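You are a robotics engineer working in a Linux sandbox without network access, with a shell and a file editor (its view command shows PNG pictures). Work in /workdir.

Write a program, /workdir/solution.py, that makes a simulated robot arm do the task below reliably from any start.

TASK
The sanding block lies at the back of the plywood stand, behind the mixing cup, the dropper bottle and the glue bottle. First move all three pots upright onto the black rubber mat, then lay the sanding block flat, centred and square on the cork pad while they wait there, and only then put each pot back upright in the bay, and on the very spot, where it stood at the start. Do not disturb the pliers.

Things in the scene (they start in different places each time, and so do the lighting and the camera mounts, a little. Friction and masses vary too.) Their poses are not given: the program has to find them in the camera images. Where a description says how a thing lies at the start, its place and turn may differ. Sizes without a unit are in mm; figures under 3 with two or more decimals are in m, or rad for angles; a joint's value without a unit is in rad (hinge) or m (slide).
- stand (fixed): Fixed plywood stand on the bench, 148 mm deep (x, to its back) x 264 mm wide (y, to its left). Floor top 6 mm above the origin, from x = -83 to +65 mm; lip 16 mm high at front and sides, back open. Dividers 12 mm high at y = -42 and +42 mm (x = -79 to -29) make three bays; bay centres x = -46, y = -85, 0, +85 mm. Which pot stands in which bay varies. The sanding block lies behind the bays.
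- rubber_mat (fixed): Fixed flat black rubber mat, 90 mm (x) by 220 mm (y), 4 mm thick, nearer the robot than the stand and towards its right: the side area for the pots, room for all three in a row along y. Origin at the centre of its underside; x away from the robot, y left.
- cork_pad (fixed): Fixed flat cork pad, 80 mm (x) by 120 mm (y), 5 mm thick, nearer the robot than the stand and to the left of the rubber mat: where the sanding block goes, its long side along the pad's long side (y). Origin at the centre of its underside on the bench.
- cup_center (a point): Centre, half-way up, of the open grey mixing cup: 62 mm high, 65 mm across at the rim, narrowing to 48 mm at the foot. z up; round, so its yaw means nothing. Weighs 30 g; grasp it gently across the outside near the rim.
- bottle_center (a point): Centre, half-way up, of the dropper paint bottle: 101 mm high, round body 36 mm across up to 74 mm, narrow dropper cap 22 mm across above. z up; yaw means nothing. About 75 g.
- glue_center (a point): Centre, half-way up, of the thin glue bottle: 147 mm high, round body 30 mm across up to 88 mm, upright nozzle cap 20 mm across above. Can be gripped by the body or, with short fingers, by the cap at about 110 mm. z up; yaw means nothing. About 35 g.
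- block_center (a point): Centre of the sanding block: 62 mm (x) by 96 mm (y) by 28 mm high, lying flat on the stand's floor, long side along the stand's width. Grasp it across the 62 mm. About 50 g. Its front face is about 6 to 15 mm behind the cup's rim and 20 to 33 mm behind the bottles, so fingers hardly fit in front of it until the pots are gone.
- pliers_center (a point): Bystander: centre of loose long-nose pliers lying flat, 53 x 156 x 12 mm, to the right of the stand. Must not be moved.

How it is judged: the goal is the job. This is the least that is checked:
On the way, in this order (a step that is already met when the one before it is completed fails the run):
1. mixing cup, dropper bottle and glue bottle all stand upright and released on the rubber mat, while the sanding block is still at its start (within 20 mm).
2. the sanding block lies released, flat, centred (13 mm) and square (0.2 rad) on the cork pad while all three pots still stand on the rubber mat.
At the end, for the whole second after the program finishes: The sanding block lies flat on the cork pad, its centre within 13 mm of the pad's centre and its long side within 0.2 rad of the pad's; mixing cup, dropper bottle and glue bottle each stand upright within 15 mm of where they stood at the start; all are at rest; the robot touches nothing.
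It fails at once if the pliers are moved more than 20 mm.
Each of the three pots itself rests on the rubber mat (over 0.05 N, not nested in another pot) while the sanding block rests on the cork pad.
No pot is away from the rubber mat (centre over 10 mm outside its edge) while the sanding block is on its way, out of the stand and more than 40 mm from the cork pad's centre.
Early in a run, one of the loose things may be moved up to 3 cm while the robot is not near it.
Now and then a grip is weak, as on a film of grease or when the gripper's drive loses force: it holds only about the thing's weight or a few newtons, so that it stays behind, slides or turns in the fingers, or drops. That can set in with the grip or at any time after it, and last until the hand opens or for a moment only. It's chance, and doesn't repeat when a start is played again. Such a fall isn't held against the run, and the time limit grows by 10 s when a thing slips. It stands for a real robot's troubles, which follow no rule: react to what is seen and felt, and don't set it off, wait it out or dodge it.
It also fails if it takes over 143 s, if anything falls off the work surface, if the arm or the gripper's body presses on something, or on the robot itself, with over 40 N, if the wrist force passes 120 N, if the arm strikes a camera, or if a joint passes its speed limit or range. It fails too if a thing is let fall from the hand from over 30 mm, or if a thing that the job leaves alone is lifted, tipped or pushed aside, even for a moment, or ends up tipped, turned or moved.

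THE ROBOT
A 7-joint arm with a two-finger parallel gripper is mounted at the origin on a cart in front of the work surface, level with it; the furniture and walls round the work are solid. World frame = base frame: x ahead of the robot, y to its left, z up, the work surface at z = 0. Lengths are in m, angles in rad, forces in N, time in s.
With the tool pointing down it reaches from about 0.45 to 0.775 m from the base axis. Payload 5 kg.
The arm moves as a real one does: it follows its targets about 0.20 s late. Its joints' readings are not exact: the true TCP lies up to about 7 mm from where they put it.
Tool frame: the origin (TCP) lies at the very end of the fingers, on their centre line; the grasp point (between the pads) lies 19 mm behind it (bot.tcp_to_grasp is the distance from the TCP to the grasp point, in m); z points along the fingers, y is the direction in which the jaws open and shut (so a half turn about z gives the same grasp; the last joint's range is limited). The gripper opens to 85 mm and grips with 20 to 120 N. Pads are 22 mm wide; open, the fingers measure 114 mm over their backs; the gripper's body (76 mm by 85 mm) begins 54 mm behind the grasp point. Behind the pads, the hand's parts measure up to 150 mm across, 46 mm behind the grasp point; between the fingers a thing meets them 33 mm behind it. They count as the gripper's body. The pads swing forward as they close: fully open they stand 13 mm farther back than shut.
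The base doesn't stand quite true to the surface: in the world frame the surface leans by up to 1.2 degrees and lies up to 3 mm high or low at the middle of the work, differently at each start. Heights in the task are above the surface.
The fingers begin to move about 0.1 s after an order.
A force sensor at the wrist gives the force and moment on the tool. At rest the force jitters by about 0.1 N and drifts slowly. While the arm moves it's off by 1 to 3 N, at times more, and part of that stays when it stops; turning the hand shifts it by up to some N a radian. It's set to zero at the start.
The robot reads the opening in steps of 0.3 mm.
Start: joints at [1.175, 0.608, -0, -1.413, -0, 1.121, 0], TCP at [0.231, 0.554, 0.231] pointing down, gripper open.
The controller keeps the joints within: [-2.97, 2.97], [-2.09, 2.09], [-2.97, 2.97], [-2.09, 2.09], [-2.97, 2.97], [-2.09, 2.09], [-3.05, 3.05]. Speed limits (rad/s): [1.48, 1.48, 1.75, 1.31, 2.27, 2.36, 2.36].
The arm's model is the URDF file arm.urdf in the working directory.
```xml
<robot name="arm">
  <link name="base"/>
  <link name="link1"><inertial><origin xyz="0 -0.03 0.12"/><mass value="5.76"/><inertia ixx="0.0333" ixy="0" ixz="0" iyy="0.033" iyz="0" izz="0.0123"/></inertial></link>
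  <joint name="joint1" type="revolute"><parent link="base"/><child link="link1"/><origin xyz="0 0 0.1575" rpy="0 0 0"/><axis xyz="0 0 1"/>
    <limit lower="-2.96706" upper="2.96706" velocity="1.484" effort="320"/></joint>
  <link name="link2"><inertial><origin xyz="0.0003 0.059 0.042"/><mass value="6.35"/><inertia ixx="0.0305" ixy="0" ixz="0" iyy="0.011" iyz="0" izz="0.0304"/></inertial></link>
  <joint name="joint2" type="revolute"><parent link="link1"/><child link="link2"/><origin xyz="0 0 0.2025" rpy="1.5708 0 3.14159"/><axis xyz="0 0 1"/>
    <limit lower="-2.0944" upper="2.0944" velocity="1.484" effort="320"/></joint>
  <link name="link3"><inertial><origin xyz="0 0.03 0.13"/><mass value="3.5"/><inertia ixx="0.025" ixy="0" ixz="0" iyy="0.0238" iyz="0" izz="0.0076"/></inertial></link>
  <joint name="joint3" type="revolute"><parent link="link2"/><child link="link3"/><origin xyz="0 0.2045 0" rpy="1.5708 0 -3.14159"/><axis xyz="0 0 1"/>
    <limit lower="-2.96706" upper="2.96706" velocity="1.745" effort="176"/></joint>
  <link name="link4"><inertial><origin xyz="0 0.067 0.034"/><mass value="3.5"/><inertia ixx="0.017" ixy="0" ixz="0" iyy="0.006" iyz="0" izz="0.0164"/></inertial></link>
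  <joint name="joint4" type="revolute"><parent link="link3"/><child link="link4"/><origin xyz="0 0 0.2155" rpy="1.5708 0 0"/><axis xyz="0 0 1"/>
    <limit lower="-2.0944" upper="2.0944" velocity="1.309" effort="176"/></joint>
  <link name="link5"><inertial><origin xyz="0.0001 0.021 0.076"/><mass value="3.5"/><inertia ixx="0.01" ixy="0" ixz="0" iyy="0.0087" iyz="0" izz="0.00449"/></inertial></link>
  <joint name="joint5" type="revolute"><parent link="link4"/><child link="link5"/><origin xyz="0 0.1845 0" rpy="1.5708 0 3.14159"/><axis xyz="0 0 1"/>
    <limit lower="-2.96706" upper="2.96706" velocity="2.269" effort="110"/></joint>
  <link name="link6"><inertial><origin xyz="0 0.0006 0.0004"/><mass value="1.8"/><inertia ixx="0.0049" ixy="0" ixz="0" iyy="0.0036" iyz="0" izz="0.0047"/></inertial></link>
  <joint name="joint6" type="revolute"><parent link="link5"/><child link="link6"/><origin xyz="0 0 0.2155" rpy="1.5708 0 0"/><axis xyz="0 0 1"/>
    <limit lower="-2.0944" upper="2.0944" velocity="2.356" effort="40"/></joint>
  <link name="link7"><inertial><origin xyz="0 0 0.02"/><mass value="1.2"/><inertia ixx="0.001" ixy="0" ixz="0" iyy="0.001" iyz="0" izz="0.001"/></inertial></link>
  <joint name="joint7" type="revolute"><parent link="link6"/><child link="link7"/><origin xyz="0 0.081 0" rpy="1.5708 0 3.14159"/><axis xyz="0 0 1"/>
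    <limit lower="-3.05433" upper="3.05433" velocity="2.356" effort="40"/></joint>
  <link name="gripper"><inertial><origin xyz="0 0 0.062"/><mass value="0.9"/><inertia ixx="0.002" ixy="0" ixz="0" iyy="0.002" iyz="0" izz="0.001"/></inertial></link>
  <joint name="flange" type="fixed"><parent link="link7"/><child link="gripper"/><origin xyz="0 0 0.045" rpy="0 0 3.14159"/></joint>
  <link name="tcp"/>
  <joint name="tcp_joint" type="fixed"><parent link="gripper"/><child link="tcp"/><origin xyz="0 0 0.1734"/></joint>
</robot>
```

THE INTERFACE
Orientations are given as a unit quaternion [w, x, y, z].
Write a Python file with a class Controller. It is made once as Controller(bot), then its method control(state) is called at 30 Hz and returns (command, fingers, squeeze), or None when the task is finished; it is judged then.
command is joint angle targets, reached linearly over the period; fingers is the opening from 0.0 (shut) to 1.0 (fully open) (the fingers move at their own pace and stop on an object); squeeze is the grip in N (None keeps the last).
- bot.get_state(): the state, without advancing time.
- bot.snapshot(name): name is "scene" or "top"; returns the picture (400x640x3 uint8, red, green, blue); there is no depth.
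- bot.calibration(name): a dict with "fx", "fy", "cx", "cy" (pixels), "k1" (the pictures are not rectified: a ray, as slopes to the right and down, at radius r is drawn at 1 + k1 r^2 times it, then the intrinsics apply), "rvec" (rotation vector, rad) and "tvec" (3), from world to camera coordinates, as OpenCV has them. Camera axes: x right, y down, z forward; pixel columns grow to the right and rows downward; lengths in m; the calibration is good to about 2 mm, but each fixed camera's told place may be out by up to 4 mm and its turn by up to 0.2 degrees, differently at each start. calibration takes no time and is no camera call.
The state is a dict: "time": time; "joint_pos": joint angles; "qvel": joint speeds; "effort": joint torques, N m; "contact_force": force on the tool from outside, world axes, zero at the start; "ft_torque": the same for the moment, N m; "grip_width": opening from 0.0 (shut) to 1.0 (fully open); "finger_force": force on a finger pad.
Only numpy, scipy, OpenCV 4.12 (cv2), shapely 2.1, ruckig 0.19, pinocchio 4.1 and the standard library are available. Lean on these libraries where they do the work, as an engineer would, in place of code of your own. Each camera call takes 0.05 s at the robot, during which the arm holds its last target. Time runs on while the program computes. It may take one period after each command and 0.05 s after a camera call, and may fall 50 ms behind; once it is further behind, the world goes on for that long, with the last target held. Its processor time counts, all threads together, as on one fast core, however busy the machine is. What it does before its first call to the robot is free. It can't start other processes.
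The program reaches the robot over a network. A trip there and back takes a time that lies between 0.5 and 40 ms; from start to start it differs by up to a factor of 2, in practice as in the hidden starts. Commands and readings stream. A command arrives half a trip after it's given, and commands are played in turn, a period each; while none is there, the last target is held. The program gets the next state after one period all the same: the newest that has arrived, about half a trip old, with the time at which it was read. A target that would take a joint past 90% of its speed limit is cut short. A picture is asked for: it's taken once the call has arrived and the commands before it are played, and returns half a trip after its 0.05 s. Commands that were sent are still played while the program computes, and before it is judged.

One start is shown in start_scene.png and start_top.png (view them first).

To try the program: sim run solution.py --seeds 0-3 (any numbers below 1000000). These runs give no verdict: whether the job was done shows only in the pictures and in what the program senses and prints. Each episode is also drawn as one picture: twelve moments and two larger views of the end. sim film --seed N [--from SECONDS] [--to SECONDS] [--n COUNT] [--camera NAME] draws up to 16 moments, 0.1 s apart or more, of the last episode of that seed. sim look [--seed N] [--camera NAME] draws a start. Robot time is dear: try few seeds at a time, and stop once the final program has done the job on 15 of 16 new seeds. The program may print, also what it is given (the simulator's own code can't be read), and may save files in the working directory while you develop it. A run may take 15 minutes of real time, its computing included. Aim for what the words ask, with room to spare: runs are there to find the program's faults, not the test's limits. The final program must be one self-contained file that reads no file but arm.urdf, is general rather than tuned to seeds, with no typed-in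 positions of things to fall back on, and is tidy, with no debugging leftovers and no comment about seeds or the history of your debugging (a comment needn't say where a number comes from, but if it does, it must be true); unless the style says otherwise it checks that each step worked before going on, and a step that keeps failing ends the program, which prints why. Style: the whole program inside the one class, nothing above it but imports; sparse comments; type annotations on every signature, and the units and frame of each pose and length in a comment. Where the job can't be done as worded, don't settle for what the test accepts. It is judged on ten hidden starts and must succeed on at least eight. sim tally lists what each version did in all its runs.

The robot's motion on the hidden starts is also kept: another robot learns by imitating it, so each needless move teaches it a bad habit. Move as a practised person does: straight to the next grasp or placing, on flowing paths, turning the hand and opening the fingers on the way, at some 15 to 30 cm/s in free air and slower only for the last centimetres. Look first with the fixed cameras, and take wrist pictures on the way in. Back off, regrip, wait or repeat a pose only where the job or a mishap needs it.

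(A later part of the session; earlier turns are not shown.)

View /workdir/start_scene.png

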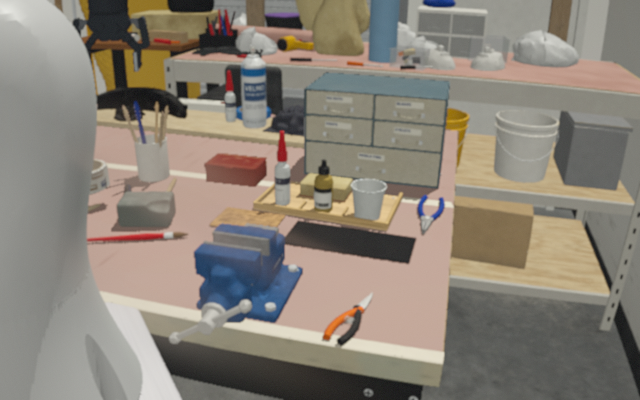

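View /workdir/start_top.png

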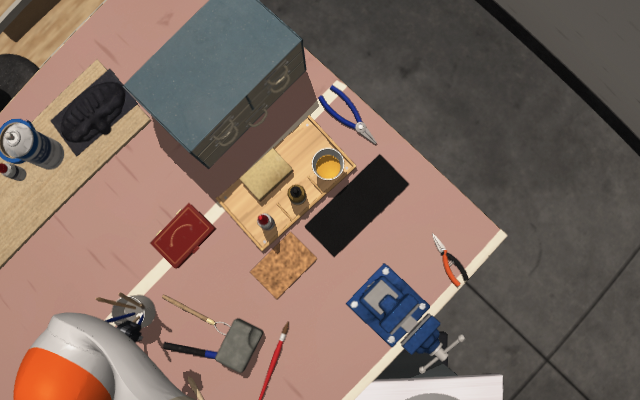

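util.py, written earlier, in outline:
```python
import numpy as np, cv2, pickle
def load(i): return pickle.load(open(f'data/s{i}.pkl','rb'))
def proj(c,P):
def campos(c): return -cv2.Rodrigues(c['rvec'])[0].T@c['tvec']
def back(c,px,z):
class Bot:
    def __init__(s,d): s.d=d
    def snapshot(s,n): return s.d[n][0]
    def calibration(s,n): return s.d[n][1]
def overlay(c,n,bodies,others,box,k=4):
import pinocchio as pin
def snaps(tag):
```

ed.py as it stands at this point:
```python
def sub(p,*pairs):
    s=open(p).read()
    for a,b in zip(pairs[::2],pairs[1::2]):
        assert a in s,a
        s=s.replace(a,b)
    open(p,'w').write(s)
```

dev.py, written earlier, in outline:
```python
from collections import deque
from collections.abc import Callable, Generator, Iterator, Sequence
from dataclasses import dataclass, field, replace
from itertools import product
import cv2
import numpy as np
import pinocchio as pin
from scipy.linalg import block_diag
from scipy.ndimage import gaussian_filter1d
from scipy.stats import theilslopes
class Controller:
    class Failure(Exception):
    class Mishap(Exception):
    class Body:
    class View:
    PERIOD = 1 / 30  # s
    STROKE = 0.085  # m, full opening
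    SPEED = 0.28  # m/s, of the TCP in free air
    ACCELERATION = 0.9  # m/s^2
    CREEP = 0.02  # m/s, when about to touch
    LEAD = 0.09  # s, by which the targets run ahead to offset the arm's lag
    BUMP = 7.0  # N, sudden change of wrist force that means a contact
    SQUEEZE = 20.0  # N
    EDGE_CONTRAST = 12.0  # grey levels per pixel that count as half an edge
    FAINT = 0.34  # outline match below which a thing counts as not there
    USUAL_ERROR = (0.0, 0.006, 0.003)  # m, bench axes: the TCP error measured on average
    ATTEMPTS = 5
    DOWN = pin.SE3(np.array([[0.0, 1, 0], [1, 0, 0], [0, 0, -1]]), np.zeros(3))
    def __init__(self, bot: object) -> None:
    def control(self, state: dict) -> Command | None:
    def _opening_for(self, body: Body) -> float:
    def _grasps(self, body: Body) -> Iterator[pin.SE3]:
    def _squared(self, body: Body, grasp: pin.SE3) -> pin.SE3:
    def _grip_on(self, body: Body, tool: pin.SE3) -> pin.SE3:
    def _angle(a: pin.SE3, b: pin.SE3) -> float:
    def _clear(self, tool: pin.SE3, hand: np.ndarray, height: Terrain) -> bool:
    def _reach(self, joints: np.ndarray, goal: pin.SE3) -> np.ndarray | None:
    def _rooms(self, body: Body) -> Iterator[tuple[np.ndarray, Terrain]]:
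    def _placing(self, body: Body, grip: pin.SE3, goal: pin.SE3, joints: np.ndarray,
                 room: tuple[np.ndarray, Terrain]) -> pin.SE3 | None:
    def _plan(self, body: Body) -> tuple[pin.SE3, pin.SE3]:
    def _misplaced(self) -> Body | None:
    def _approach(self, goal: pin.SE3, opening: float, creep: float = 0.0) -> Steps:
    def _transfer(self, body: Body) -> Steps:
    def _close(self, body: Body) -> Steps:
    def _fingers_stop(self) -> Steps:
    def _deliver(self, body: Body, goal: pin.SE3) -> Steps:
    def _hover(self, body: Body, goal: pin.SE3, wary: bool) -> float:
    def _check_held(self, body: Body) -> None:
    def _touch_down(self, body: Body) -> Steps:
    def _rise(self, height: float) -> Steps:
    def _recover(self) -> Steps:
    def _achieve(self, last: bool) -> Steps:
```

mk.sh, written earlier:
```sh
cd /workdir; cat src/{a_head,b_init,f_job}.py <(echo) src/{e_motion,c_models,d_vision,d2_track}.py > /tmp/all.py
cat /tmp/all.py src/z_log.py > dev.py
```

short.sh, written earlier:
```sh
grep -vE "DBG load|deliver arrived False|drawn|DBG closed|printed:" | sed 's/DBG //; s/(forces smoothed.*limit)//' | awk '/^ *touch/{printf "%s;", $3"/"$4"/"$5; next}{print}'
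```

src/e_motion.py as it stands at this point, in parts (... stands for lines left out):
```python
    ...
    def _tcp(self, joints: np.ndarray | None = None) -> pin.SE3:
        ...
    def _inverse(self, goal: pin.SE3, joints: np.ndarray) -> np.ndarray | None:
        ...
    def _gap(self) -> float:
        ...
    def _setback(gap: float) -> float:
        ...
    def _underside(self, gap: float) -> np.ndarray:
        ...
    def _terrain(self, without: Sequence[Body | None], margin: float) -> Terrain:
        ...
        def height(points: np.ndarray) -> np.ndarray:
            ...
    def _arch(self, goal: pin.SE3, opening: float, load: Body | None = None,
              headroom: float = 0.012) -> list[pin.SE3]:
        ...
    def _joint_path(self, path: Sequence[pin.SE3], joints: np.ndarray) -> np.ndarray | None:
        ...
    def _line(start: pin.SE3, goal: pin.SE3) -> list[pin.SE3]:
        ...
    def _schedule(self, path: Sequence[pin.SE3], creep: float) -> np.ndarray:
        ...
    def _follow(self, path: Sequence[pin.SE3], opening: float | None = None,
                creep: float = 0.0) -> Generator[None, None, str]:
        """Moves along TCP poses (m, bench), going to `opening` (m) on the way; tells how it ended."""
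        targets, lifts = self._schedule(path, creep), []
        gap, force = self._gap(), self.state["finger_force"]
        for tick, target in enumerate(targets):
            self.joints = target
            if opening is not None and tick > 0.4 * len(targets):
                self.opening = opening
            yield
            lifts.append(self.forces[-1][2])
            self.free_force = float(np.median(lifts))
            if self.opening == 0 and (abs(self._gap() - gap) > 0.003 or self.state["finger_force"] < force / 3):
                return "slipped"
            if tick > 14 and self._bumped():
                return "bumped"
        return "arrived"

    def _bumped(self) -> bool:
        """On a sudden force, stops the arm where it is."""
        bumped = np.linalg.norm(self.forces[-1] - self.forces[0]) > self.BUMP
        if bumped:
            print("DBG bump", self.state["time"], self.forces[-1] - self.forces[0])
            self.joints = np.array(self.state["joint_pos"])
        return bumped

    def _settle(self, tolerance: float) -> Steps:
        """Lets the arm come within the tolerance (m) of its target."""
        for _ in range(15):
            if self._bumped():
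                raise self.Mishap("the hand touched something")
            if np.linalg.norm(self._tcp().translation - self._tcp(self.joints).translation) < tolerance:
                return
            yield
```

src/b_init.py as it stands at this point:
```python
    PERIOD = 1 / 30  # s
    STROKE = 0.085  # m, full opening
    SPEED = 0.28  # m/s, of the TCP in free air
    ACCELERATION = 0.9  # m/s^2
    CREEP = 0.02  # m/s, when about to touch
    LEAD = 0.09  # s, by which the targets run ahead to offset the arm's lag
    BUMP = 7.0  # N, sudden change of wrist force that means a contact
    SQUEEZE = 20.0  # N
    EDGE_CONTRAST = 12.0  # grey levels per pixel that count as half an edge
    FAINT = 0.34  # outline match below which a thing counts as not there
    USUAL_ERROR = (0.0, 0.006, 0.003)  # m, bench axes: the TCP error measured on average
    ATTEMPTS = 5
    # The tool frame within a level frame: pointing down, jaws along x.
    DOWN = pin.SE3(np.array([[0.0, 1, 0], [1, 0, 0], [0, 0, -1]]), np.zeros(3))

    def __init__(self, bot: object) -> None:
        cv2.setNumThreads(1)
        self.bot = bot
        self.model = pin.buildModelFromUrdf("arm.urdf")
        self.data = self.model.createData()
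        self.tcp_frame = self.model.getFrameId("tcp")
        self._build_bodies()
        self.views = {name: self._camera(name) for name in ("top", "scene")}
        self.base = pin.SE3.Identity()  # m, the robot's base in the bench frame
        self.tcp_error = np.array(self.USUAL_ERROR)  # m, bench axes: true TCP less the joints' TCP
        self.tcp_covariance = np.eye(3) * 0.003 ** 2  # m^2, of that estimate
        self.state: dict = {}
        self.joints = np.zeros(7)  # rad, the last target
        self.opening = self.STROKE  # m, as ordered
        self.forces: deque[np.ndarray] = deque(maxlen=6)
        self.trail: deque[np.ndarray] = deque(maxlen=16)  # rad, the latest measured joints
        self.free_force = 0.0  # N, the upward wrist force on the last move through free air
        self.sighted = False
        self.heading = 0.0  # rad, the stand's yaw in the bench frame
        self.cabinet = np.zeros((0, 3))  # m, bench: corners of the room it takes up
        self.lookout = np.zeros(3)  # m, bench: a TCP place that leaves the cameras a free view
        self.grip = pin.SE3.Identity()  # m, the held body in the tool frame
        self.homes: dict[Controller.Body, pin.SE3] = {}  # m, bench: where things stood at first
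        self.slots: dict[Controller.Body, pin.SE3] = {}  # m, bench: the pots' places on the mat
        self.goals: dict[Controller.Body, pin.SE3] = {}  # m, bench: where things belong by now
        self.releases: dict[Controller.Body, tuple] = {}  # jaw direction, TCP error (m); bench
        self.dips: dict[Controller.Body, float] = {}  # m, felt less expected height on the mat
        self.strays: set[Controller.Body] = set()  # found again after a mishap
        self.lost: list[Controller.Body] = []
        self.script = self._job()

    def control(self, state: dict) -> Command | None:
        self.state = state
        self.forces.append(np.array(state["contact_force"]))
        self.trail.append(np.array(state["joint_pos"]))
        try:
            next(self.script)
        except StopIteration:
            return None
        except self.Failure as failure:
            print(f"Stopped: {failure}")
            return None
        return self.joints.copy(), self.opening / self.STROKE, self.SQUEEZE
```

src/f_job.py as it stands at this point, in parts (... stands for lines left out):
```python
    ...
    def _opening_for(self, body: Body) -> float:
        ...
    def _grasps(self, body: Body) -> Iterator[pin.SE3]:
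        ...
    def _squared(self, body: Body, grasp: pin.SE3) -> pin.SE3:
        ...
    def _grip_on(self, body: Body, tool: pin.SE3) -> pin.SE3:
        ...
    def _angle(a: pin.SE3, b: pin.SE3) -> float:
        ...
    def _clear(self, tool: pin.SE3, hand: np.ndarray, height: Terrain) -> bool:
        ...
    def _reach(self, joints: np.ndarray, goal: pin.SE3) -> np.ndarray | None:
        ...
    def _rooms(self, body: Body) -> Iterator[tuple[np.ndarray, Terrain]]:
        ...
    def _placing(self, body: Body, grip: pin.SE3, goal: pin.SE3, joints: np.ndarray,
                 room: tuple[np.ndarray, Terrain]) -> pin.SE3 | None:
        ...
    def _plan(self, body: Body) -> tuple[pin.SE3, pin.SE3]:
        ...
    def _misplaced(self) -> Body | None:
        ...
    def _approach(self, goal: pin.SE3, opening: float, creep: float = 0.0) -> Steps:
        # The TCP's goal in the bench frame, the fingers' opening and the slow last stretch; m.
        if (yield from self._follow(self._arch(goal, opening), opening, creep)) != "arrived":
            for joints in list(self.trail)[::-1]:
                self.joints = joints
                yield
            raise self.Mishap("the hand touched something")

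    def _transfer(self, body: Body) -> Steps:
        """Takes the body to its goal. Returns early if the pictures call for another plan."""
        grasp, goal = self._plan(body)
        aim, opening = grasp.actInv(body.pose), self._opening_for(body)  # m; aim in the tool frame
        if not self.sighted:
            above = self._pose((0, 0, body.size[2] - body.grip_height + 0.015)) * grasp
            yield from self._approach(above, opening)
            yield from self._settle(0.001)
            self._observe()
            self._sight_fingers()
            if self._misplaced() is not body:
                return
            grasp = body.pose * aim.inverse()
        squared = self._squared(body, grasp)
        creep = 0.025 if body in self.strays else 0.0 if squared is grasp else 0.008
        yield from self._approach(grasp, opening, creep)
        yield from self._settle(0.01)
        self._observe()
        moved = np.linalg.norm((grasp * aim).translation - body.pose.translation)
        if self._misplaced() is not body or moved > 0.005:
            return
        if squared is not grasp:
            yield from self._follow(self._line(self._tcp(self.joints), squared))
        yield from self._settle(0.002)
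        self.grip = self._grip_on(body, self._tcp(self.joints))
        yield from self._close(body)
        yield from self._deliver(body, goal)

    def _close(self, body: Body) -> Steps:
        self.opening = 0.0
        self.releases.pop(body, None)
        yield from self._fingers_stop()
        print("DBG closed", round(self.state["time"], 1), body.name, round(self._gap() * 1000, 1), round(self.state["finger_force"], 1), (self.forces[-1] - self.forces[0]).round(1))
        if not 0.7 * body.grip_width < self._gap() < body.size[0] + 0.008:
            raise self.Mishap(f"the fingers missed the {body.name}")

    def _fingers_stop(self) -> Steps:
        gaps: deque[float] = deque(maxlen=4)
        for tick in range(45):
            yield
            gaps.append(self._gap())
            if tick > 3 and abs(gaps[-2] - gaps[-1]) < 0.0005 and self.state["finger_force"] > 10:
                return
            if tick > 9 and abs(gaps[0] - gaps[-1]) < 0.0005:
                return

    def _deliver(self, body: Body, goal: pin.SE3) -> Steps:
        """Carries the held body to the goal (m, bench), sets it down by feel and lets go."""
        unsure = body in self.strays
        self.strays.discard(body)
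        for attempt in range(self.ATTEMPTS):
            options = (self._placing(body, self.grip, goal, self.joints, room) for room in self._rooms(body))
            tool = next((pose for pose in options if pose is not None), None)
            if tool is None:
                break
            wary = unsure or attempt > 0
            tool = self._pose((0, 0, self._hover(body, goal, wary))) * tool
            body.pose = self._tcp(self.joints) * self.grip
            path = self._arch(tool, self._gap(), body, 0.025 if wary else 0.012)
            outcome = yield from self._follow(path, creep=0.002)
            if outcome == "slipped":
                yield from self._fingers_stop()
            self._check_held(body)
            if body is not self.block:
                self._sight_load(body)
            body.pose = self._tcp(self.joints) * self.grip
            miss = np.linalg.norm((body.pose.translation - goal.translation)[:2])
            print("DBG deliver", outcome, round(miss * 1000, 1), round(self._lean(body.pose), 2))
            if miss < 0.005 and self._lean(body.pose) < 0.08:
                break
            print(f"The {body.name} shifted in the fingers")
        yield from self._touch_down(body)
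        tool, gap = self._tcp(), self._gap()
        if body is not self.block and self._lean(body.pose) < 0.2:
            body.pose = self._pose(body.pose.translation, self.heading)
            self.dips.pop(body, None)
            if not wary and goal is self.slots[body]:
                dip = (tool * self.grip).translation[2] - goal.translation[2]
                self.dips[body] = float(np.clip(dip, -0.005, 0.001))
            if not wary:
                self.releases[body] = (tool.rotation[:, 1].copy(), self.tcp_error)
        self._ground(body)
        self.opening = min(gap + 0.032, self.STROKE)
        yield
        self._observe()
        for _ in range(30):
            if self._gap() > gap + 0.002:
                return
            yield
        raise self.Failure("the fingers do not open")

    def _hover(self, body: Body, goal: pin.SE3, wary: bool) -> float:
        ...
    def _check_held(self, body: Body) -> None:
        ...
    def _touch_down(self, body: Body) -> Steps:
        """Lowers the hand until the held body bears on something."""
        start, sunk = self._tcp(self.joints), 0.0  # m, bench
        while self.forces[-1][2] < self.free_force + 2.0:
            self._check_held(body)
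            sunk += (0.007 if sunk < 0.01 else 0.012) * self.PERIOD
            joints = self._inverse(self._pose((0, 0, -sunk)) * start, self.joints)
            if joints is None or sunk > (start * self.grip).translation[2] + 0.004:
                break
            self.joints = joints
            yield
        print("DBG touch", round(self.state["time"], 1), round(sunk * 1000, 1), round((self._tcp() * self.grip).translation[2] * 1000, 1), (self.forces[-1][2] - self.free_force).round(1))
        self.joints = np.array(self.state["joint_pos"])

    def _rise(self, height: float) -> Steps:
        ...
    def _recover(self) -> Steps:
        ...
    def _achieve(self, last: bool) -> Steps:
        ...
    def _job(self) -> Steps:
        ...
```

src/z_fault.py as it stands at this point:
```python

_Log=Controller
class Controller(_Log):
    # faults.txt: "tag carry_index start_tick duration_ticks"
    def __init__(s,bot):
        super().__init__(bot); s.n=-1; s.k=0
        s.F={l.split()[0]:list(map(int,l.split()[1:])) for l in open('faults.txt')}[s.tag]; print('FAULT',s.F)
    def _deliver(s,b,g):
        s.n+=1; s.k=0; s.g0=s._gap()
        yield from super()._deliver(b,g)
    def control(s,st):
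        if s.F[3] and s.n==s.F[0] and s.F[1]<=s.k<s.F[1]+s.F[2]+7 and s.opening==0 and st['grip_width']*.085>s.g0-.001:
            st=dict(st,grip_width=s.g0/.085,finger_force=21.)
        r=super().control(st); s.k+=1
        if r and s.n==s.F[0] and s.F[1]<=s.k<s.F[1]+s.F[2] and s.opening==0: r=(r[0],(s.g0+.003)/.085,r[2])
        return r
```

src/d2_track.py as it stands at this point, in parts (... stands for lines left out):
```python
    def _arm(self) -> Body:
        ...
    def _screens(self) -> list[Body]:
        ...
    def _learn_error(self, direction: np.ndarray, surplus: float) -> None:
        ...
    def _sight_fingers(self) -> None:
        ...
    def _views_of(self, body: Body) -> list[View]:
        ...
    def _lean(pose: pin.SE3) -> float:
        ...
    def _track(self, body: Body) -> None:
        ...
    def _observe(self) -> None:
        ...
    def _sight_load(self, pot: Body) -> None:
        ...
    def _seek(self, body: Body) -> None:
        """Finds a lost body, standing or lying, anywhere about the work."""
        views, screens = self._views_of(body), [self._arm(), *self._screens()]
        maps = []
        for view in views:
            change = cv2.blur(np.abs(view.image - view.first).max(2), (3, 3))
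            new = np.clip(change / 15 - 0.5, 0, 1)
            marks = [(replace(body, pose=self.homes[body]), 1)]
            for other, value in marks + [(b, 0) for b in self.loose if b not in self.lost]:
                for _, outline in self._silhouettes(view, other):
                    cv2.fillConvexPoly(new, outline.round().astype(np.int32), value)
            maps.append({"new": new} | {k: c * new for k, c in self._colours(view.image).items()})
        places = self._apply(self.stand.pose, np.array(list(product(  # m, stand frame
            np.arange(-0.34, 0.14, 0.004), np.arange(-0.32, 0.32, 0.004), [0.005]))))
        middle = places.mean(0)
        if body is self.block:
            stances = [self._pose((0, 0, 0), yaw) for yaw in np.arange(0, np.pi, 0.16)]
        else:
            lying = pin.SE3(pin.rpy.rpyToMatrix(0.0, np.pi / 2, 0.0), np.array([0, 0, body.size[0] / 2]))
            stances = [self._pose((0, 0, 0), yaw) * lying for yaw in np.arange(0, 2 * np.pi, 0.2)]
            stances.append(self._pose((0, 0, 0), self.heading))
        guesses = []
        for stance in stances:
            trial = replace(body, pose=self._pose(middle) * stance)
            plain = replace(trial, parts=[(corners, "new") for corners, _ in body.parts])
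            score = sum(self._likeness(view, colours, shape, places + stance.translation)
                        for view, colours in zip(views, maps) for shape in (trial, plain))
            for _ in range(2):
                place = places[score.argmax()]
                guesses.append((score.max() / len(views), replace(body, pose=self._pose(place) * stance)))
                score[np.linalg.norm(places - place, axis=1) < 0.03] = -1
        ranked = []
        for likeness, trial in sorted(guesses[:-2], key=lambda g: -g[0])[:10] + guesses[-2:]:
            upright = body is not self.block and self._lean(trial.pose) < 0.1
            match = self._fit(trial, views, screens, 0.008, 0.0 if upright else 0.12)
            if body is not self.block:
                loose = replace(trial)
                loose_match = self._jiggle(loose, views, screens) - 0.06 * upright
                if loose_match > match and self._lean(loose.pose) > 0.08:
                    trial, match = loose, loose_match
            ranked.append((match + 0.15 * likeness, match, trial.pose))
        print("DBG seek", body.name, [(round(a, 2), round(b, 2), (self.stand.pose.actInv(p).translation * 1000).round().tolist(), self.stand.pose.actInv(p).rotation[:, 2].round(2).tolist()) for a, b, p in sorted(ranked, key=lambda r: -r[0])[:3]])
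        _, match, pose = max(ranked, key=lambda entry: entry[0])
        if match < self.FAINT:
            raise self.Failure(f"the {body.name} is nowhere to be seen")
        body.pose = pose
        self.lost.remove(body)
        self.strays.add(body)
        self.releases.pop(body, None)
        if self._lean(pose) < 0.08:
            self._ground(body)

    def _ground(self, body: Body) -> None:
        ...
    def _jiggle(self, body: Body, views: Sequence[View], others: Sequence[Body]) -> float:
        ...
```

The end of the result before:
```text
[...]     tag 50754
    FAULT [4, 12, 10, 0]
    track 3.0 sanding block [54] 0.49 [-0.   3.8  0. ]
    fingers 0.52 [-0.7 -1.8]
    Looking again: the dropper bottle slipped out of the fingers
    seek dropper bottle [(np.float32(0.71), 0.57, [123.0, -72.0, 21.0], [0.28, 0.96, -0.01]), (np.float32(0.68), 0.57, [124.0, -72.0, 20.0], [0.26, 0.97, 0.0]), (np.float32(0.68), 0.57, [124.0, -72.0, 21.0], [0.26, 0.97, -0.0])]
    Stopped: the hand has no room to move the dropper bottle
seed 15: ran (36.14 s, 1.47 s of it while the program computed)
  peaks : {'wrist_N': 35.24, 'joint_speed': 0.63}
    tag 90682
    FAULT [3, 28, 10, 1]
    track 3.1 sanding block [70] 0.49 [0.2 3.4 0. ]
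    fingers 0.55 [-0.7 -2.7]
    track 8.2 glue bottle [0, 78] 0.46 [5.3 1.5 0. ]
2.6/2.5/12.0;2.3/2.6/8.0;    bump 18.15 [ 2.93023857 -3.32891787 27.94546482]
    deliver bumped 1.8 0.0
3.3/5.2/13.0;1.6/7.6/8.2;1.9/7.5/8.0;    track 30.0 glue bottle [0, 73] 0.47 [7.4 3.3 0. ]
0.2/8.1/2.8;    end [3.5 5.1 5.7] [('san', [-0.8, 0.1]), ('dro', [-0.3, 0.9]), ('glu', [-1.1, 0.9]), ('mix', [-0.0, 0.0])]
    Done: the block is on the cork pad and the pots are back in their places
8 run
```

```bash
cd /workdir; sim tally | cut -c1-260; python3 - <<'E'
from util import *; import glob
for f in sorted(glob.glob('data/r*.npy')):
    L=np.load(f); i=np.flatnonzero((L[:-1,11]==0)&(L[1:,11]>0))
    print(f[6:11],[int(L[k-3:k+6,9].max()) for k in i])
for t,a,b in(('88811',25.0,25.5),('54374',16.9,17.2)):
    L=np.load(f'data/r{t}.npy')
    for r in L[(L[:,0]>a)&(L[:,0]<b)]: print('%.2f'%r[0],(r[1:7]*1000).round(1),r[7:10].round(1),(r[10:12]*1000).round(1),r[12].round())
E
```

```text
version 1, probe.py: 8 runs, on seeds 0-7; peak wrist force 0 N, highest fall 0 mm, largest shift of a thing to be left alone 0 mm
version 2, dev.py: 3 runs, on seeds 0-2; peak wrist force 60 N, highest fall 0 mm, largest shift of a thing to be left alone 7 mm
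version 3, dev.py: 4 runs, on seeds 3-6; peak wrist force 98 N, highest fall 0 mm, largest shift of a thing to be left alone 3 mm
version 4, touch.py: 3 runs, on seeds 3-5; peak wrist force 39 N, highest fall 0 mm, largest shift of a thing to be left alone 0 mm
version 5, dev.py: 4 runs, on seeds 7-10; peak wrist force 37 N, highest fall 0 mm, largest shift of a thing to be left alone 140 mm
version 6, dev.py: 8 runs, on seeds 8,11-17; peak wrist force 145 N, highest fall 0 mm, largest shift of a thing to be left alone 126 mm
version 7, dev.py: 8 runs, on seeds 8,11-13,15,17-19; peak wrist force 66 N, highest fall 0 mm, largest shift of a thing to be left alone 145 mm
version 8, dev.py: 4 runs, on seeds 0,12,20-21; peak wrist force 35 N, highest fall 0 mm, largest shift of a thing to be left alone 3 mm
version 9, fault.py: 4 runs, on seeds 0,12,20-21; peak wrist force 128 N, highest fall 8 mm, largest shift of a thing to be left alone 125 mm
version 10, fault.py: 8 runs, on seeds 0,8,11-13,15,20-21; peak wrist force 125 N, highest fall 12 mm, largest shift of a thing to be left alone 234 mm
The program as it stands hasn't run.
08198 [43, 44, 38, 55, 49, 45, 45]
14938 [21, 20, 20, 2, 7, 17, 15]
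17828 [20, 23, 26, 40, 19, 20, 3]
21142 [18, 22, 21, 44, 4, 16, 18]
28443 [17, 28, 19, 39, 14, 22, 14]
35095 [0, 37, 16, 9, 37, 7, 8, 14]
39243 [36, 48, 38, 55, 59, 52, 54]
48598 [14, 16, 12, 34, 7, 14, 16]
50754 [17, 9, 15, 1, 0]
52093 [7, 15, 12, 78, 22, 12, 11, 5]
53657 []
53875 []
54374 [15, 10, 22]
59581 [17, 19, 27, 38, 16, 17, 7]
64303 []
69278 [24, 25, 25, 43, 22, 16, 9]
73636 [12, 24, 17, 22, 26, 14, 14]
76691 [9, 11, 10, 21, 4, 10, 11]
80355 [3, 10, 19, 25, 11, 9, 11]
85305 [14, 23, 8, 2, 14, 17, 15]
88811 [8, 16, 14, 25, 13]
90682 [12, 17, 17, 28, 28, 13, 13, 6]
25.02 [537.3 266.1 124.8 525.5 212.1 130.8] [-3.6 -2.1  0.2] [19.2  0. ] 21.0
25.05 [537.7 268.  121.8 527.6 220.6 131.3] [-2.8 -0.8  0.2] [19.2  0. ] 21.0
25.08 [537.9 269.  119.1 529.5 228.9 131.3] [-2.6 -0.1  0.2] [19.2  0. ] 21.0
25.12 [538.1 269.5 116.6 531.3 236.6 130.7] [-3.1  0.   0.7] [19.2  0. ] 21.0
25.15 [538.1 269.7 114.4 532.8 243.5 129.7] [-3.3 -0.1  1.4] [19.2  0. ] 21.0
25.18 [538.1 269.7 112.6 534.1 249.4 128.1] [-3.   0.   0.9] [19.2  0. ] 21.0
25.22 [535.2 254.3 128.9 537.8 262.4 123.1] [-1.8 -0.7 21.3] [19.2  0. ] 21.0
16.92 [469.4 287.8  37.2 524.2 292.2  25.4] [ 3.1  1.1 -0.2] [61.3  0. ] 21.0
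16.95 [459.8 287.   38.3 518.5 291.9  27.2] [ 2.6  0.9 -0.2] [61.3  0. ] 21.0
16.98 [450.4 286.3  39.2 511.9 291.5  29. ] [ 2.8 -0.1 -0.5] [61.3  0. ] 21.0
17.02 [441.1 285.6  39.9 504.8 291.2  30.8] [13.3  5.7  6.2] [61.3  0. ] 21.0
17.05 [431.8 284.8  40.5 499.1 292.1  33.2] [49.4 30.9 27. ] [61.3  0. ] 21.0
17.08 [493.5 293.5  38.5 493.6 293.6  36.1] [67.7 47.3 45. ] [61.3  0. ] 21.0
```

```bash
cd /workdir; python3 - <<'E'
from ed import sub
sub('src/e_motion.py','self.state["finger_force"] < force / 3','self.state["finger_force"] < force - 12',
'''            if tick > 14 and self._bumped():
                return''','''            if tick > 12 and self._bumped():
                yield from self._back_off()
                return''',
'''        """On a sudden force, stops the arm where it is."""
        bumped = np.linalg.norm(self.forces[-1] - self.forces[0]) > self.BUMP
        if bumped:
            print("DBG bump", self.state["time"], self.forces[-1] - self.forces[0])
            self.joints = np.array(self.state["joint_pos"])
        return bumped
''','''        return bool(np.linalg.norm(self.forces[-1] - self.forces[0]) > self.BUMP)

    def _back_off(self) -> Steps:
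        """Returns to where the arm was just before a contact."""
        print("DBG bump", self.state["time"], self.forces[-1] - self.forces[0])
        self.joints = self.trail[0]
        for _ in range(10):
            yield
''','''            if self._bumped():
''','''            if self._bumped():
                yield from self._back_off()
''')
sub('src/b_init.py','deque(maxlen=16)','deque(maxlen=5)')
sub('src/f_job.py','''            for joints in list(self.trail)[::-1]:
                self.joints = joints
                yield
''','',
'''        self.opening = 0.0
        self.releases.pop(body, None)
        yield from self._fingers_stop()
''','''        self.releases.pop(body, None)
        for _ in range(self.ATTEMPTS):
            self.opening = 0.0
            yield from self._fingers_stop()
    ''','''        if not 0.7 * body.grip_width < self._gap() < body.size[0] + 0.008:
            raise self.Mishap(f"the fingers missed the {body.name}")
''','''            if not 0.7 * body.grip_width < self._gap() < body.size[0] + 0.008:
                raise self.Mishap(f"the fingers missed the {body.name}")
            if self.state["finger_force"] > self.SQUEEZE / 2:
                return
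            print(f"The grip on the {body.name} is weak: gripping again")
            self.opening = min(self._gap() + 0.02, self.STROKE)
            yield from self._fingers_stop()
        raise self.Failure(f"the grip on the {body.name} stays weak")
''','self.state["finger_force"] > 10','self.state["finger_force"] > self.SQUEEZE / 2',
'''        unsure = body in self.strays
''','''        wary = body in self.strays
''','for attempt in range(self.ATTEMPTS):','for _ in range(self.ATTEMPTS):','''            wary = unsure or attempt > 0
''','','''shifted in the fingers")
        yield from self._touch_down(body)
''','''shifted in the fingers")
            wary = True
        yield from self._touch_down(body, -0.004 if wary else goal.translation[2] - 0.006)
''','''(self, body: Body) -> Steps:
        """Lowers the hand until the held body bears on something."""''','''(self, body: Body, lowest: float) -> Steps:
        """Lowers the held body until it bears on something, at most to `lowest` (m, bench z)."""''','.translation[2] + 0.004:','.translation[2] - lowest:')
sub('src/z_fault.py','    def _deliver','''    def _survey(s):
        super()._survey()
        if s.F[0]==9:
            b=min(s.pots,key=lambda p:s.stand.pose.actInv(p.pose).translation[1]); b.pose=b.pose*s._pose((.02,.006,0))
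    def _deliver''')
E
bash mk.sh
cat > faults.txt <<'E'
88811 5 16 10 1
54374 3 0 45 1
80355 9 0 0 0
76691 2 0 50 1
35095 6 16 40 1
90682 1 18 40 1
E
sim run fault.py --seeds 0,11,20,12,8,15 | bash short.sh | grep -v "track.*0\.[5-7][0-9]* \[ *-\?[0-6]\." | grep -v turned
```

```text
seed 0: ran (33.91 s, 1.27 s of it while the program computed)
  peaks : {'wrist_N': 79.23, 'joint_speed': 0.65}
    tag 88811
    FAULT [5, 16, 10, 1]
    fingers 0.48 [ 2.  -0.1]
    bump 25.1417 [ 0.6914271   0.42950862 18.69009082]
    deliver bumped 45.7 0.0
    The glue bottle shifted in the fingers
0.2/6.9/2.2;    end [4.7 2.9 3. ] [('san', [-0.1, 0.3]), ('dro', [-0.4, 0.8]), ('glu', [-1.2, -1.4]), ('mix', [-0.0, 0.0])]
    Done: the block is on the cork pad and the pots are back in their places
seed 11: ran (65.19 s, 2.99 s of it while the program computed)
  peaks : {'wrist_N': 100.42, 'joint_speed': 0.6}
    tag 54374
    FAULT [3, 0, 45, 1]
    fingers 0.52 [-3.7 -1.1]
2.8/3.0/14.3;    bump 17.325 [9.45735822 6.54050996 7.41652606]
    deliver bumped 183.2 0.0
    The sanding block shifted in the fingers
    Looking again: the sanding block slipped out of the fingers
    seek sanding block [(np.float32(0.53), 0.37, [29.0, 25.0, 5.0], [-0.0, -0.0, 1.0]), (np.float32(0.52), 0.35, [-38.0, 9.0, 5.0], [-0.0, -0.0, 1.0]), (np.float32(0.52), 0.37, [29.0, 25.0, 5.0], [-0.0, -0.0, 1.0])]
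    bump 25.3167 [-3.37159982  1.28768577 12.19214686]
    Looking again: the hand touched something
    track 28.4 sanding block [100] 0.52 [-16.5  -0.5   0. ]
    Looking again: the sanding block slipped out of the fingers
    seek sanding block [(np.float32(0.53), 0.36, [29.0, 25.0, 5.0], [-0.0, -0.0, 1.0]), (np.float32(0.51), 0.36, [29.0, 25.0, 5.0], [-0.0, -0.0, 1.0]), (np.float32(0.5), 0.33, [-38.0, 8.0, 5.0], [-0.0, -0.0, 1.0])]
    bump 40.7 [-4.22144295  1.43326916 16.76573235]
    Looking again: the hand touched something
    track 43.7 sanding block [100] 0.51 [-22.5  -0.7  -0. ]
19.6/3.8/6.5;2.1/6.7/3.0;0.7/7.1/4.3;1.4/7.0/5.1;    end [-1.8  6.8  5.5] [('san', [-1.0, -0.5]), ('glu', [-2.2, 0.9]), ('mix', [-0.6, 1.2]), ('dro', [-0.0, 0.0])]
    Done: the block is on the cork pad and the pots are back in their places
seed 20: ran (42.09 s, 3.57 s of it while the program computed)
  peaks : {'wrist_N': 33.5, 'joint_speed': 0.65}
    tag 80355
    FAULT [9, 0, 0, 0]
    track 3.0 glue bottle [0, 119] 0.61 [-13.1  -5.2  -0. ]
    fingers 0.5 [ 0.5 -1.6]
    Looking again: the glue bottle is not where it was
    seek glue bottle [(np.float32(0.87), 0.66, [-52.0, -88.0, 5.0], [0.0, -0.0, 1.0]), (np.float32(0.56), 0.47, [-62.0, -91.0, 20.0], [0.94, 0.35, 0.0]), (np.float32(0.54), 0.46, [-64.0, -91.0, 20.0], [0.94, 0.35, 0.0])]
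    end [1.2 3.4 5.1] [('san', [-2.0, 0.7]), ('dro', [-1.2, 0.9]), ('mix', [2.4, 1.0]), ('glu', [-0.0, 0.0])]
    Done: the block is on the cork pad and the pots are back in their places
seed 12: ran (45.89 s, 3.19 s of it while the program computed)
  peaks : {'wrist_N': 29.29, 'joint_speed': 0.64}
    tag 76691
    FAULT [2, 0, 50, 1]
    fingers 0.5 [-1.2 -0.2]
2.1/3.7/2.9;    bump 13.15 [ 7.4114423   6.96837953 16.03131183]
    deliver bumped 126.6 0.3
    The mixing cup shifted in the fingers
    deliver slipped 129.0 0.12
    The mixing cup shifted in the fingers
    deliver slipped 129.0 0.12
    The mixing cup shifted in the fingers
    deliver slipped 129.0 0.12
    The mixing cup shifted in the fingers
    deliver slipped 129.0 0.12
    The mixing cup shifted in the fingers
0.9/20.8/2.5;    track 15.2 mixing cup [0, 55] 0.3 [-1.   3.4  0. ]
    Looking again: the mixing cup is not where it was
    seek mixing cup [(np.float32(0.74), 0.57, [-52.0, 70.0, 5.0], [0.0, -0.0, 1.0]), (np.float32(0.57), 0.45, [-20.0, 67.0, 24.0], [-0.99, -0.01, 0.12]), (np.float32(0.57), 0.44, [-85.0, 57.0, 34.0], [0.92, 0.37, 0.15])]
4.2/4.2/3.1;4.4/6.5/6.5;1.9/6.3/6.1;    track 39.4 mixing cup [5, 64] 0.48 [-5.8 -2.7 -0. ]
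1.6/6.5/7.8;    end [5.3 5.8 2.7] [('san', [0.2, 1.0]), ('mix', [-0.1, 1.6]), ('glu', [-1.1, 0.9]), ('dro', [-0.0, 0.0])]
    Done: the block is on the cork pad and the pots are back in their places
seed 8: ran (47.08 s, 3.57 s of it while the program computed)
  peaks : {'wrist_N': 80.38, 'joint_speed': 0.66}
    tag 35095
    FAULT [6, 16, 40, 1]
    fingers 0.47 [-0.3 -1.6]
4.2/4.3/23.3;0.2/7.2/4.2;1.6/6.9/10.0;    bump 28.5917 [ 0.64794729 -1.06254245 32.88224845]
    deliver bumped 45.9 0.0
    The glue bottle shifted in the fingers
    deliver slipped 43.9 0.06
    The glue bottle shifted in the fingers
    deliver slipped 43.8 0.06
    The glue bottle shifted in the fingers
    deliver slipped 45.1 0.0
    The glue bottle shifted in the fingers
    deliver slipped 45.1 0.0
    The glue bottle shifted in the fingers
2.6/18.6/4.3;    track 30.8 glue bottle [0, 108] 0.58 [29.   2.3  0. ]
    Looking again: the glue bottle is not where it was
    seek glue bottle [(np.float32(0.77), 0.63, [-65.0, -104.0, 21.0], [0.94, 0.33, 0.01]), (np.float32(0.73), 0.63, [-66.0, -103.0, 18.0], [0.94, 0.33, 0.04]), (np.float32(0.73), 0.63, [-66.0, -103.0, 20.0], [0.95, 0.32, 0.0])]
    end [2.9 4.1 4.9] [('san', [-1.4, 0.9]), ('mix', [-1.2, 1.1]), ('dro', [-0.4, 0.7]), ('glu', [-2.3, -5.4])]
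    Done: the block is on the cork pad and the pots are back in their places
seed 15: ran (36.51 s, 1.56 s of it while the program computed)
  peaks : {'wrist_N': 45.29, 'joint_speed': 0.63}
    tag 90682
    FAULT [1, 18, 40, 1]
    track 3.1 sanding block [70] 0.49 [0.3 3.4 0. ]
    fingers 0.54 [-0.7 -3.2]
    track 4.0 mixing cup [0, 51] 0.47 [-3.9 -1.5  0. ]
    track 8.2 glue bottle [0, 78] 0.47 [5.3 1.5 0. ]
    bump 9.5583 [ 0.84742271 -0.81498634 17.60447133]
    deliver bumped 40.1 0.0
    The glue bottle shifted in the fingers
    deliver slipped 40.0 0.0
    The glue bottle shifted in the fingers
    deliver slipped 40.0 0.0
    The glue bottle shifted in the fingers
    deliver slipped 38.6 0.0
    The glue bottle shifted in the fingers
    deliver slipped 38.6 0.0
    The glue bottle shifted in the fingers
2.8/3.9/3.8;1.9/3.1/8.2;2.6/2.6/9.7;5.1/3.4/22.1;1.4/7.7/2.4;0.9/7.6/3.5;    track 30.4 glue bottle [0, 73] 0.48 [7.4 3.1 0. ]
0.2/8.1/2.7;    end [2.9 5.  6.3] [('san', [-0.1, -0.4]), ('dro', [-0.1, 0.8]), ('glu', [-1.1, 0.9]), ('mix', [-0.0, 0.0])]
    Done: the block is on the cork pad and the pots are back in their places
6 run
```

```bash
cd /workdir; cp data/r54374.snaps data/rblk.snaps; cat > t13.py <<'E'
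from util import *; from dev import _Base as C; import time
S=snaps('blk'); R=[]
for s in S[1:]:
    c=restore(C,s)
    if c._tcp().translation[1]>.5:
        for k,v in c.views.items(): v.first=S[0]['img'][k].astype('f')
        c.homes={b:pin.SE3(S[1]['poses'][b.name]) for b in c.loose}; c._find_cabinet(); c.lost=[c.block]; t=time.process_time(); c._seek(c.block); print(time.process_time()-t)
        R.append(np.vstack([overlay(c,'top',[c.block],[],(210,130,350,260),4),overlay(c,'scene',[c.block],[],(240,140,380,240),4)]))
cv2.imwrite('pics/A.png',np.hstack(R[:3]))
E
OMP_NUM_THREADS=1 python3 t13.py
```

View /workdir/pics/A.png

```text
DBG seek sanding block [(np.float32(0.53), 0.37, [29.0, 25.0, 5.0], [-0.0, -0.0, 1.0]), (np.float32(0.52), 0.35, [-38.0, 9.0, 5.0], [-0.0, -0.0, 1.0]), (np.float32(0.52), 0.37, [29.0, 25.0, 5.0], [-0.0, -0.0, 1.0])]
0.47159132299999995
DBG seek sanding block [(np.float32(0.52), 0.35, [29.0, 25.0, 5.0], [-0.0, -0.0, 1.0]), (np.float32(0.51), 0.34, [-38.0, 9.0, 5.0], [-0.0, -0.0, 1.0]), (np.float32(0.5), 0.35, [29.0, 25.0, 5.0], [-0.0, -0.0, 1.0])]
0.4552549800000001
DBG seek sanding block [(np.float32(0.53), 0.36, [29.0, 25.0, 5.0], [-0.0, -0.0, 1.0]), (np.float32(0.51), 0.36, [29.0, 25.0, 5.0], [-0.0, -0.0, 1.0]), (np.float32(0.5), 0.33, [-38.0, 8.0, 5.0], [-0.0, -0.0, 1.0])]
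0.4670030190000003
DBG seek sanding block [(np.float32(0.54), 0.37, [29.0, 25.0, 5.0], [-0.0, -0.0, 1.0]), (np.float32(0.52), 0.37, [29.0, 25.0, 5.0], [-0.0, -0.0, 1.0]), (np.float32(0.51), 0.37, [29.0, 25.0, 5.0], [-0.0, -0.0, 1.0])]
0.4601855440000002
```

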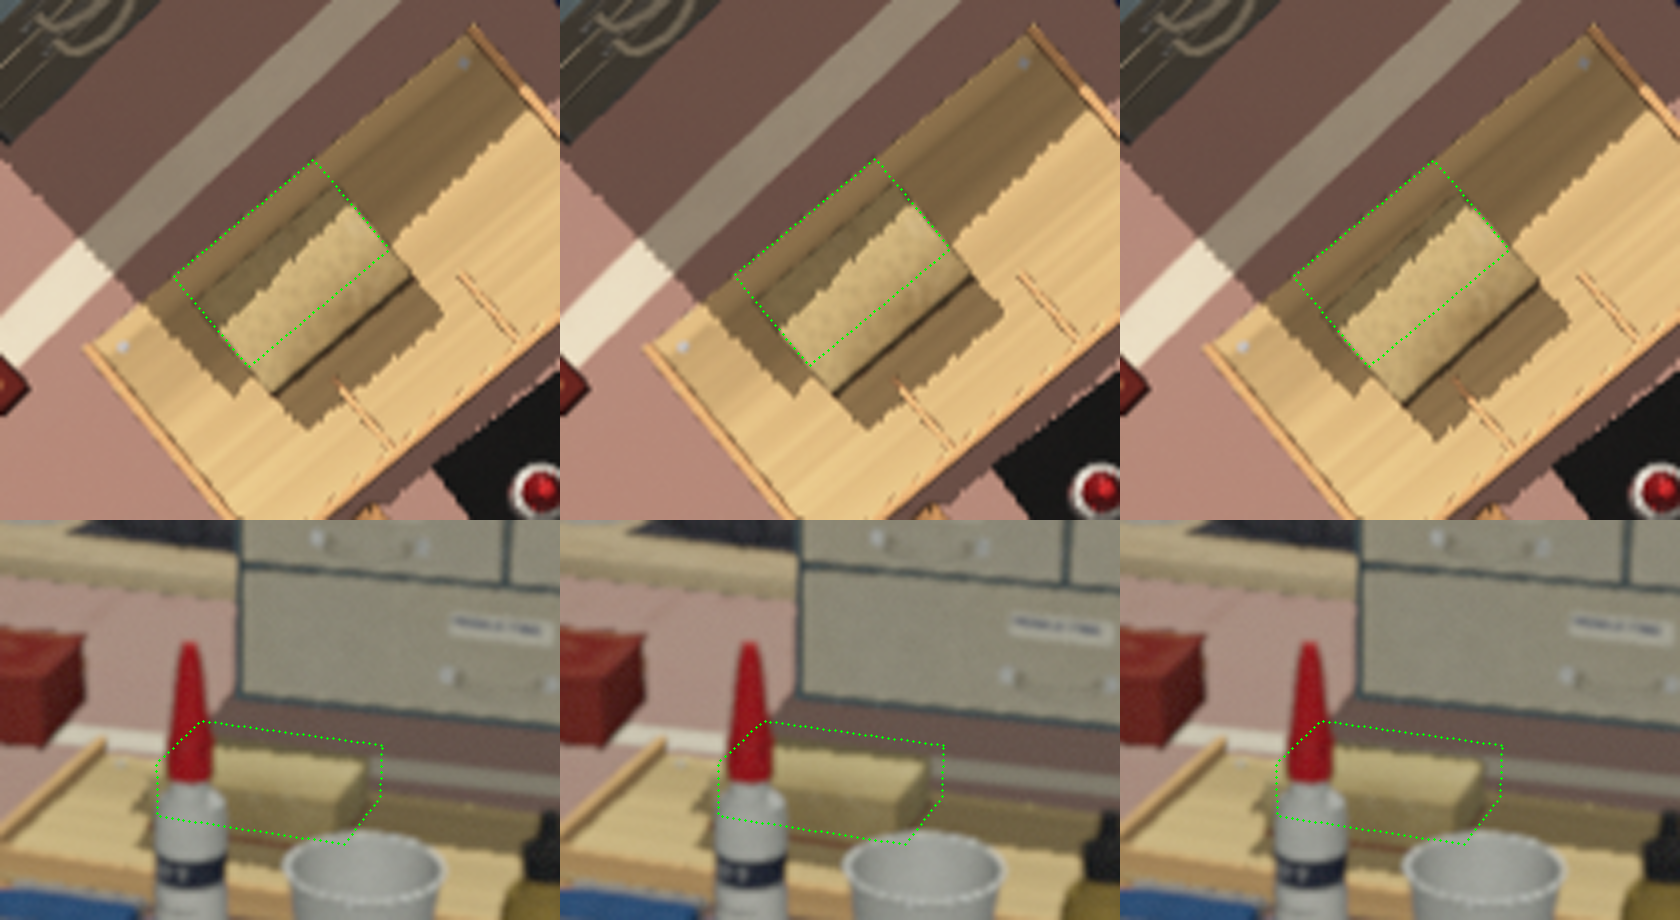

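```bash
cd /workdir; python3 - <<'E'
from ed import sub
sub('src/d2_track.py','''        for likeness, trial in sorted(guesses[:-2], key=lambda g: -g[0])[:10] + guesses[-2:]:
            upright = body is not self.block and self._lean(trial.pose) < 0.1
            match = self._fit(trial, views, screens, 0.008, 0.0 if upright else 0.12)
            if body is not self.block:
''','''        for likeness, trial in sorted(guesses[:-2], key=lambda g: -g[0])[:10] + guesses[-2:]:
            if body is self.block:
                self._fit(trial, views, screens, 0.036, 0.16)
                match = self._fit(trial, views, screens, 0.006, 0.08)
            else:
                upright = self._lean(trial.pose) < 0.1
                match = self._fit(trial, views, screens, 0.008, 0.0 if upright else 0.12)
''','''            stances.append(self._pose((0, 0, 0), self.heading))''','''        stances.append(self._pose((0, 0, 0), self.heading))  # always followed up''')
sub('src/e_motion.py','abs(self._gap() - gap) > 0.003','self._gap() < gap - 0.004')
E
bash mk.sh; OMP_NUM_THREADS=1 python3 t13.py; python3 -c "
from util import *
L=np.load('data/r54374.npy')
for r in L[(L[:,0]>31.5)&(L[:,0]<34.2)][::2]: print('%.2f'%r[0],(r[4:7]*1000).round(1),r[7:10].round(1),(r[10:12]*1000).round(1),r[12].round(1))"
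```

```text
DBG seek sanding block [(np.float32(0.68), 0.51, [13.0, 25.0, 5.0], [-0.0, -0.0, 1.0]), (np.float32(0.66), 0.51, [13.0, 25.0, 5.0], [-0.0, -0.0, 1.0]), (np.float32(0.65), 0.51, [13.0, 25.0, 5.0], [-0.0, -0.0, 1.0])]
0.751189508
DBG seek sanding block [(np.float32(0.69), 0.52, [13.0, 25.0, 5.0], [-0.0, -0.0, 1.0]), (np.float32(0.67), 0.52, [13.0, 25.0, 5.0], [-0.0, -0.0, 1.0]), (np.float32(0.66), 0.52, [13.0, 25.0, 5.0], [-0.0, -0.0, 1.0])]
0.7844680629999998
DBG seek sanding block [(np.float32(0.67), 0.5, [6.0, 25.0, 5.0], [-0.0, -0.0, 1.0]), (np.float32(0.65), 0.5, [6.0, 25.0, 5.0], [-0.0, -0.0, 1.0]), (np.float32(0.64), 0.5, [6.0, 25.0, 5.0], [-0.0, -0.0, 1.0])]
0.7431307119999997
DBG seek sanding block [(np.float32(0.69), 0.52, [7.0, 25.0, 5.0], [-0.0, -0.0, 1.0]), (np.float32(0.66), 0.51, [7.0, 25.0, 5.0], [-0.0, -0.0, 1.0]), (np.float32(0.66), 0.52, [7.0, 25.0, 5.0], [-0.0, -0.0, 1.0])]
0.7550059309999999
31.52 [528.  285.7  21. ] [0.5 0.5 0.5] [85.1 85. ] 0.0
31.59 [528.6 285.1  20.1] [0.6 0.4 0.3] [85.1 85. ] 0.0
31.66 [529.3 284.5  19.1] [0.8 0.6 0.1] [85.1 85. ] 0.0
31.73 [529.9 284.   18. ] [0.9 0.5 0.5] [85.1 85. ] 0.0
31.79 [530.3 283.6  16.9] [0.8 0.2 0.5] [85.1 85. ] 0.0
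31.86 [530.6 283.3  15.9] [0.7 0.4 0.2] [85.1 85. ] 0.0
31.93 [530.7 283.2  15.1] [0.7 0.3 0.1] [85.1 85. ] 0.0
32.18 [530.9 283.   14.1] [0.7 0.1 0.3] [85.1  0. ] 0.0
32.25 [530.9 283.   14. ] [0.8 0.2 0.1] [85.1  0. ] 0.0
32.32 [530.9 283.   14. ] [0.9 0.3 0.2] [79.4  0. ] 0.0
32.38 [530.9 283.   14. ] [0.8 0.2 0.4] [70.6  0. ] 0.0
32.45 [530.9 283.   14. ] [-2.9 -2.2 24.1] [61.9  0. ] 19.5
32.52 [531.  283.1  14.2] [-0.5 -0.3  7.1] [61.6  0. ] 20.3
32.58 [531.  283.1  14.3] [ 0.9  0.5 -0.9] [61.6  0. ] 21.8
32.65 [530.8 283.   15.6] [ 1.1  0.2 -1.7] [61.  0.] 31.9
32.72 [530.2 282.9  19.3] [ 1.   0.6 -2.2] [61.6  0. ] 4.6
32.78 [528.3 282.7  25.3] [ 1.2  0.2 -0.6] [61.6  0. ] 2.0
32.85 [525.3 282.6  31.1] [0.7 0.4 0.5] [61.6  0. ] 0.6
32.92 [523.  282.4  35. ] [0.5 0.5 0.3] [53.4  0. ] 0.0
32.98 [521.5 282.2  37.2] [0.6 0.2 0.3] [43.2  0. ] 0.0
33.05 [520.7 282.1  38.4] [0.5 0.2 0.3] [32.8  0. ] 0.0
33.12 [520.2 282.1  39. ] [0.4 0.2 0.1] [22.2  0. ] 0.0
33.18 [520.  282.   39.3] [ 0.7  0.5 -0. ] [11.5  0. ] 0.0
33.25 [519.8 282.   39.5] [ 0.8  0.3 -0. ] [1.1 0. ] 0.0
33.32 [519.8 282.   39.6] [0.8 0.3 0. ] [0. 0.] 0.0
33.38 [519.7 282.   39.6] [ 0.8  0.2 -0.1] [ 0. 40.] 0.0
33.45 [519.7 282.   39.6] [ 0.8  0.3 -0.1] [ 0. 40.] 0.0
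33.52 [519.7 282.   39.6] [0.8 0.3 0. ] [ 1.4 40. ] 0.0
33.58 [519.7 282.   39.6] [ 0.8  0.3 -0. ] [10.7 40. ] 0.0
33.65 [519.7 282.   39.6] [0.8 0.3 0.1] [20.8 40. ] 0.0
33.72 [519.7 282.   39.6] [0.9 0.2 0. ] [30.7 40. ] 0.0
33.78 [519.7 282.   39.6] [0.8 0.2 0. ] [39.4 40. ] 0.0
33.85 [519.7 282.   39.6] [ 0.9  0.3 -0.1] [40. 40.] 0.0
33.92 [519.7 282.   39.6] [ 0.8  0.2 -0.1] [40. 40.] 0.0
33.98 [519.7 282.   39.7] [ 1.   0.4 -0.2] [40. 40.] 0.0
34.05 [519.6 282.   40.4] [ 0.8  0.1 -1. ] [40. 40.] 0.0
34.12 [519.6 281.9  42.9] [ 0.9 -0.2 -1.7] [40. 40.] 0.0
34.18 [519.5 282.   48.4] [ 0.8  0.3 -2.4] [40. 40.] 0.0
```

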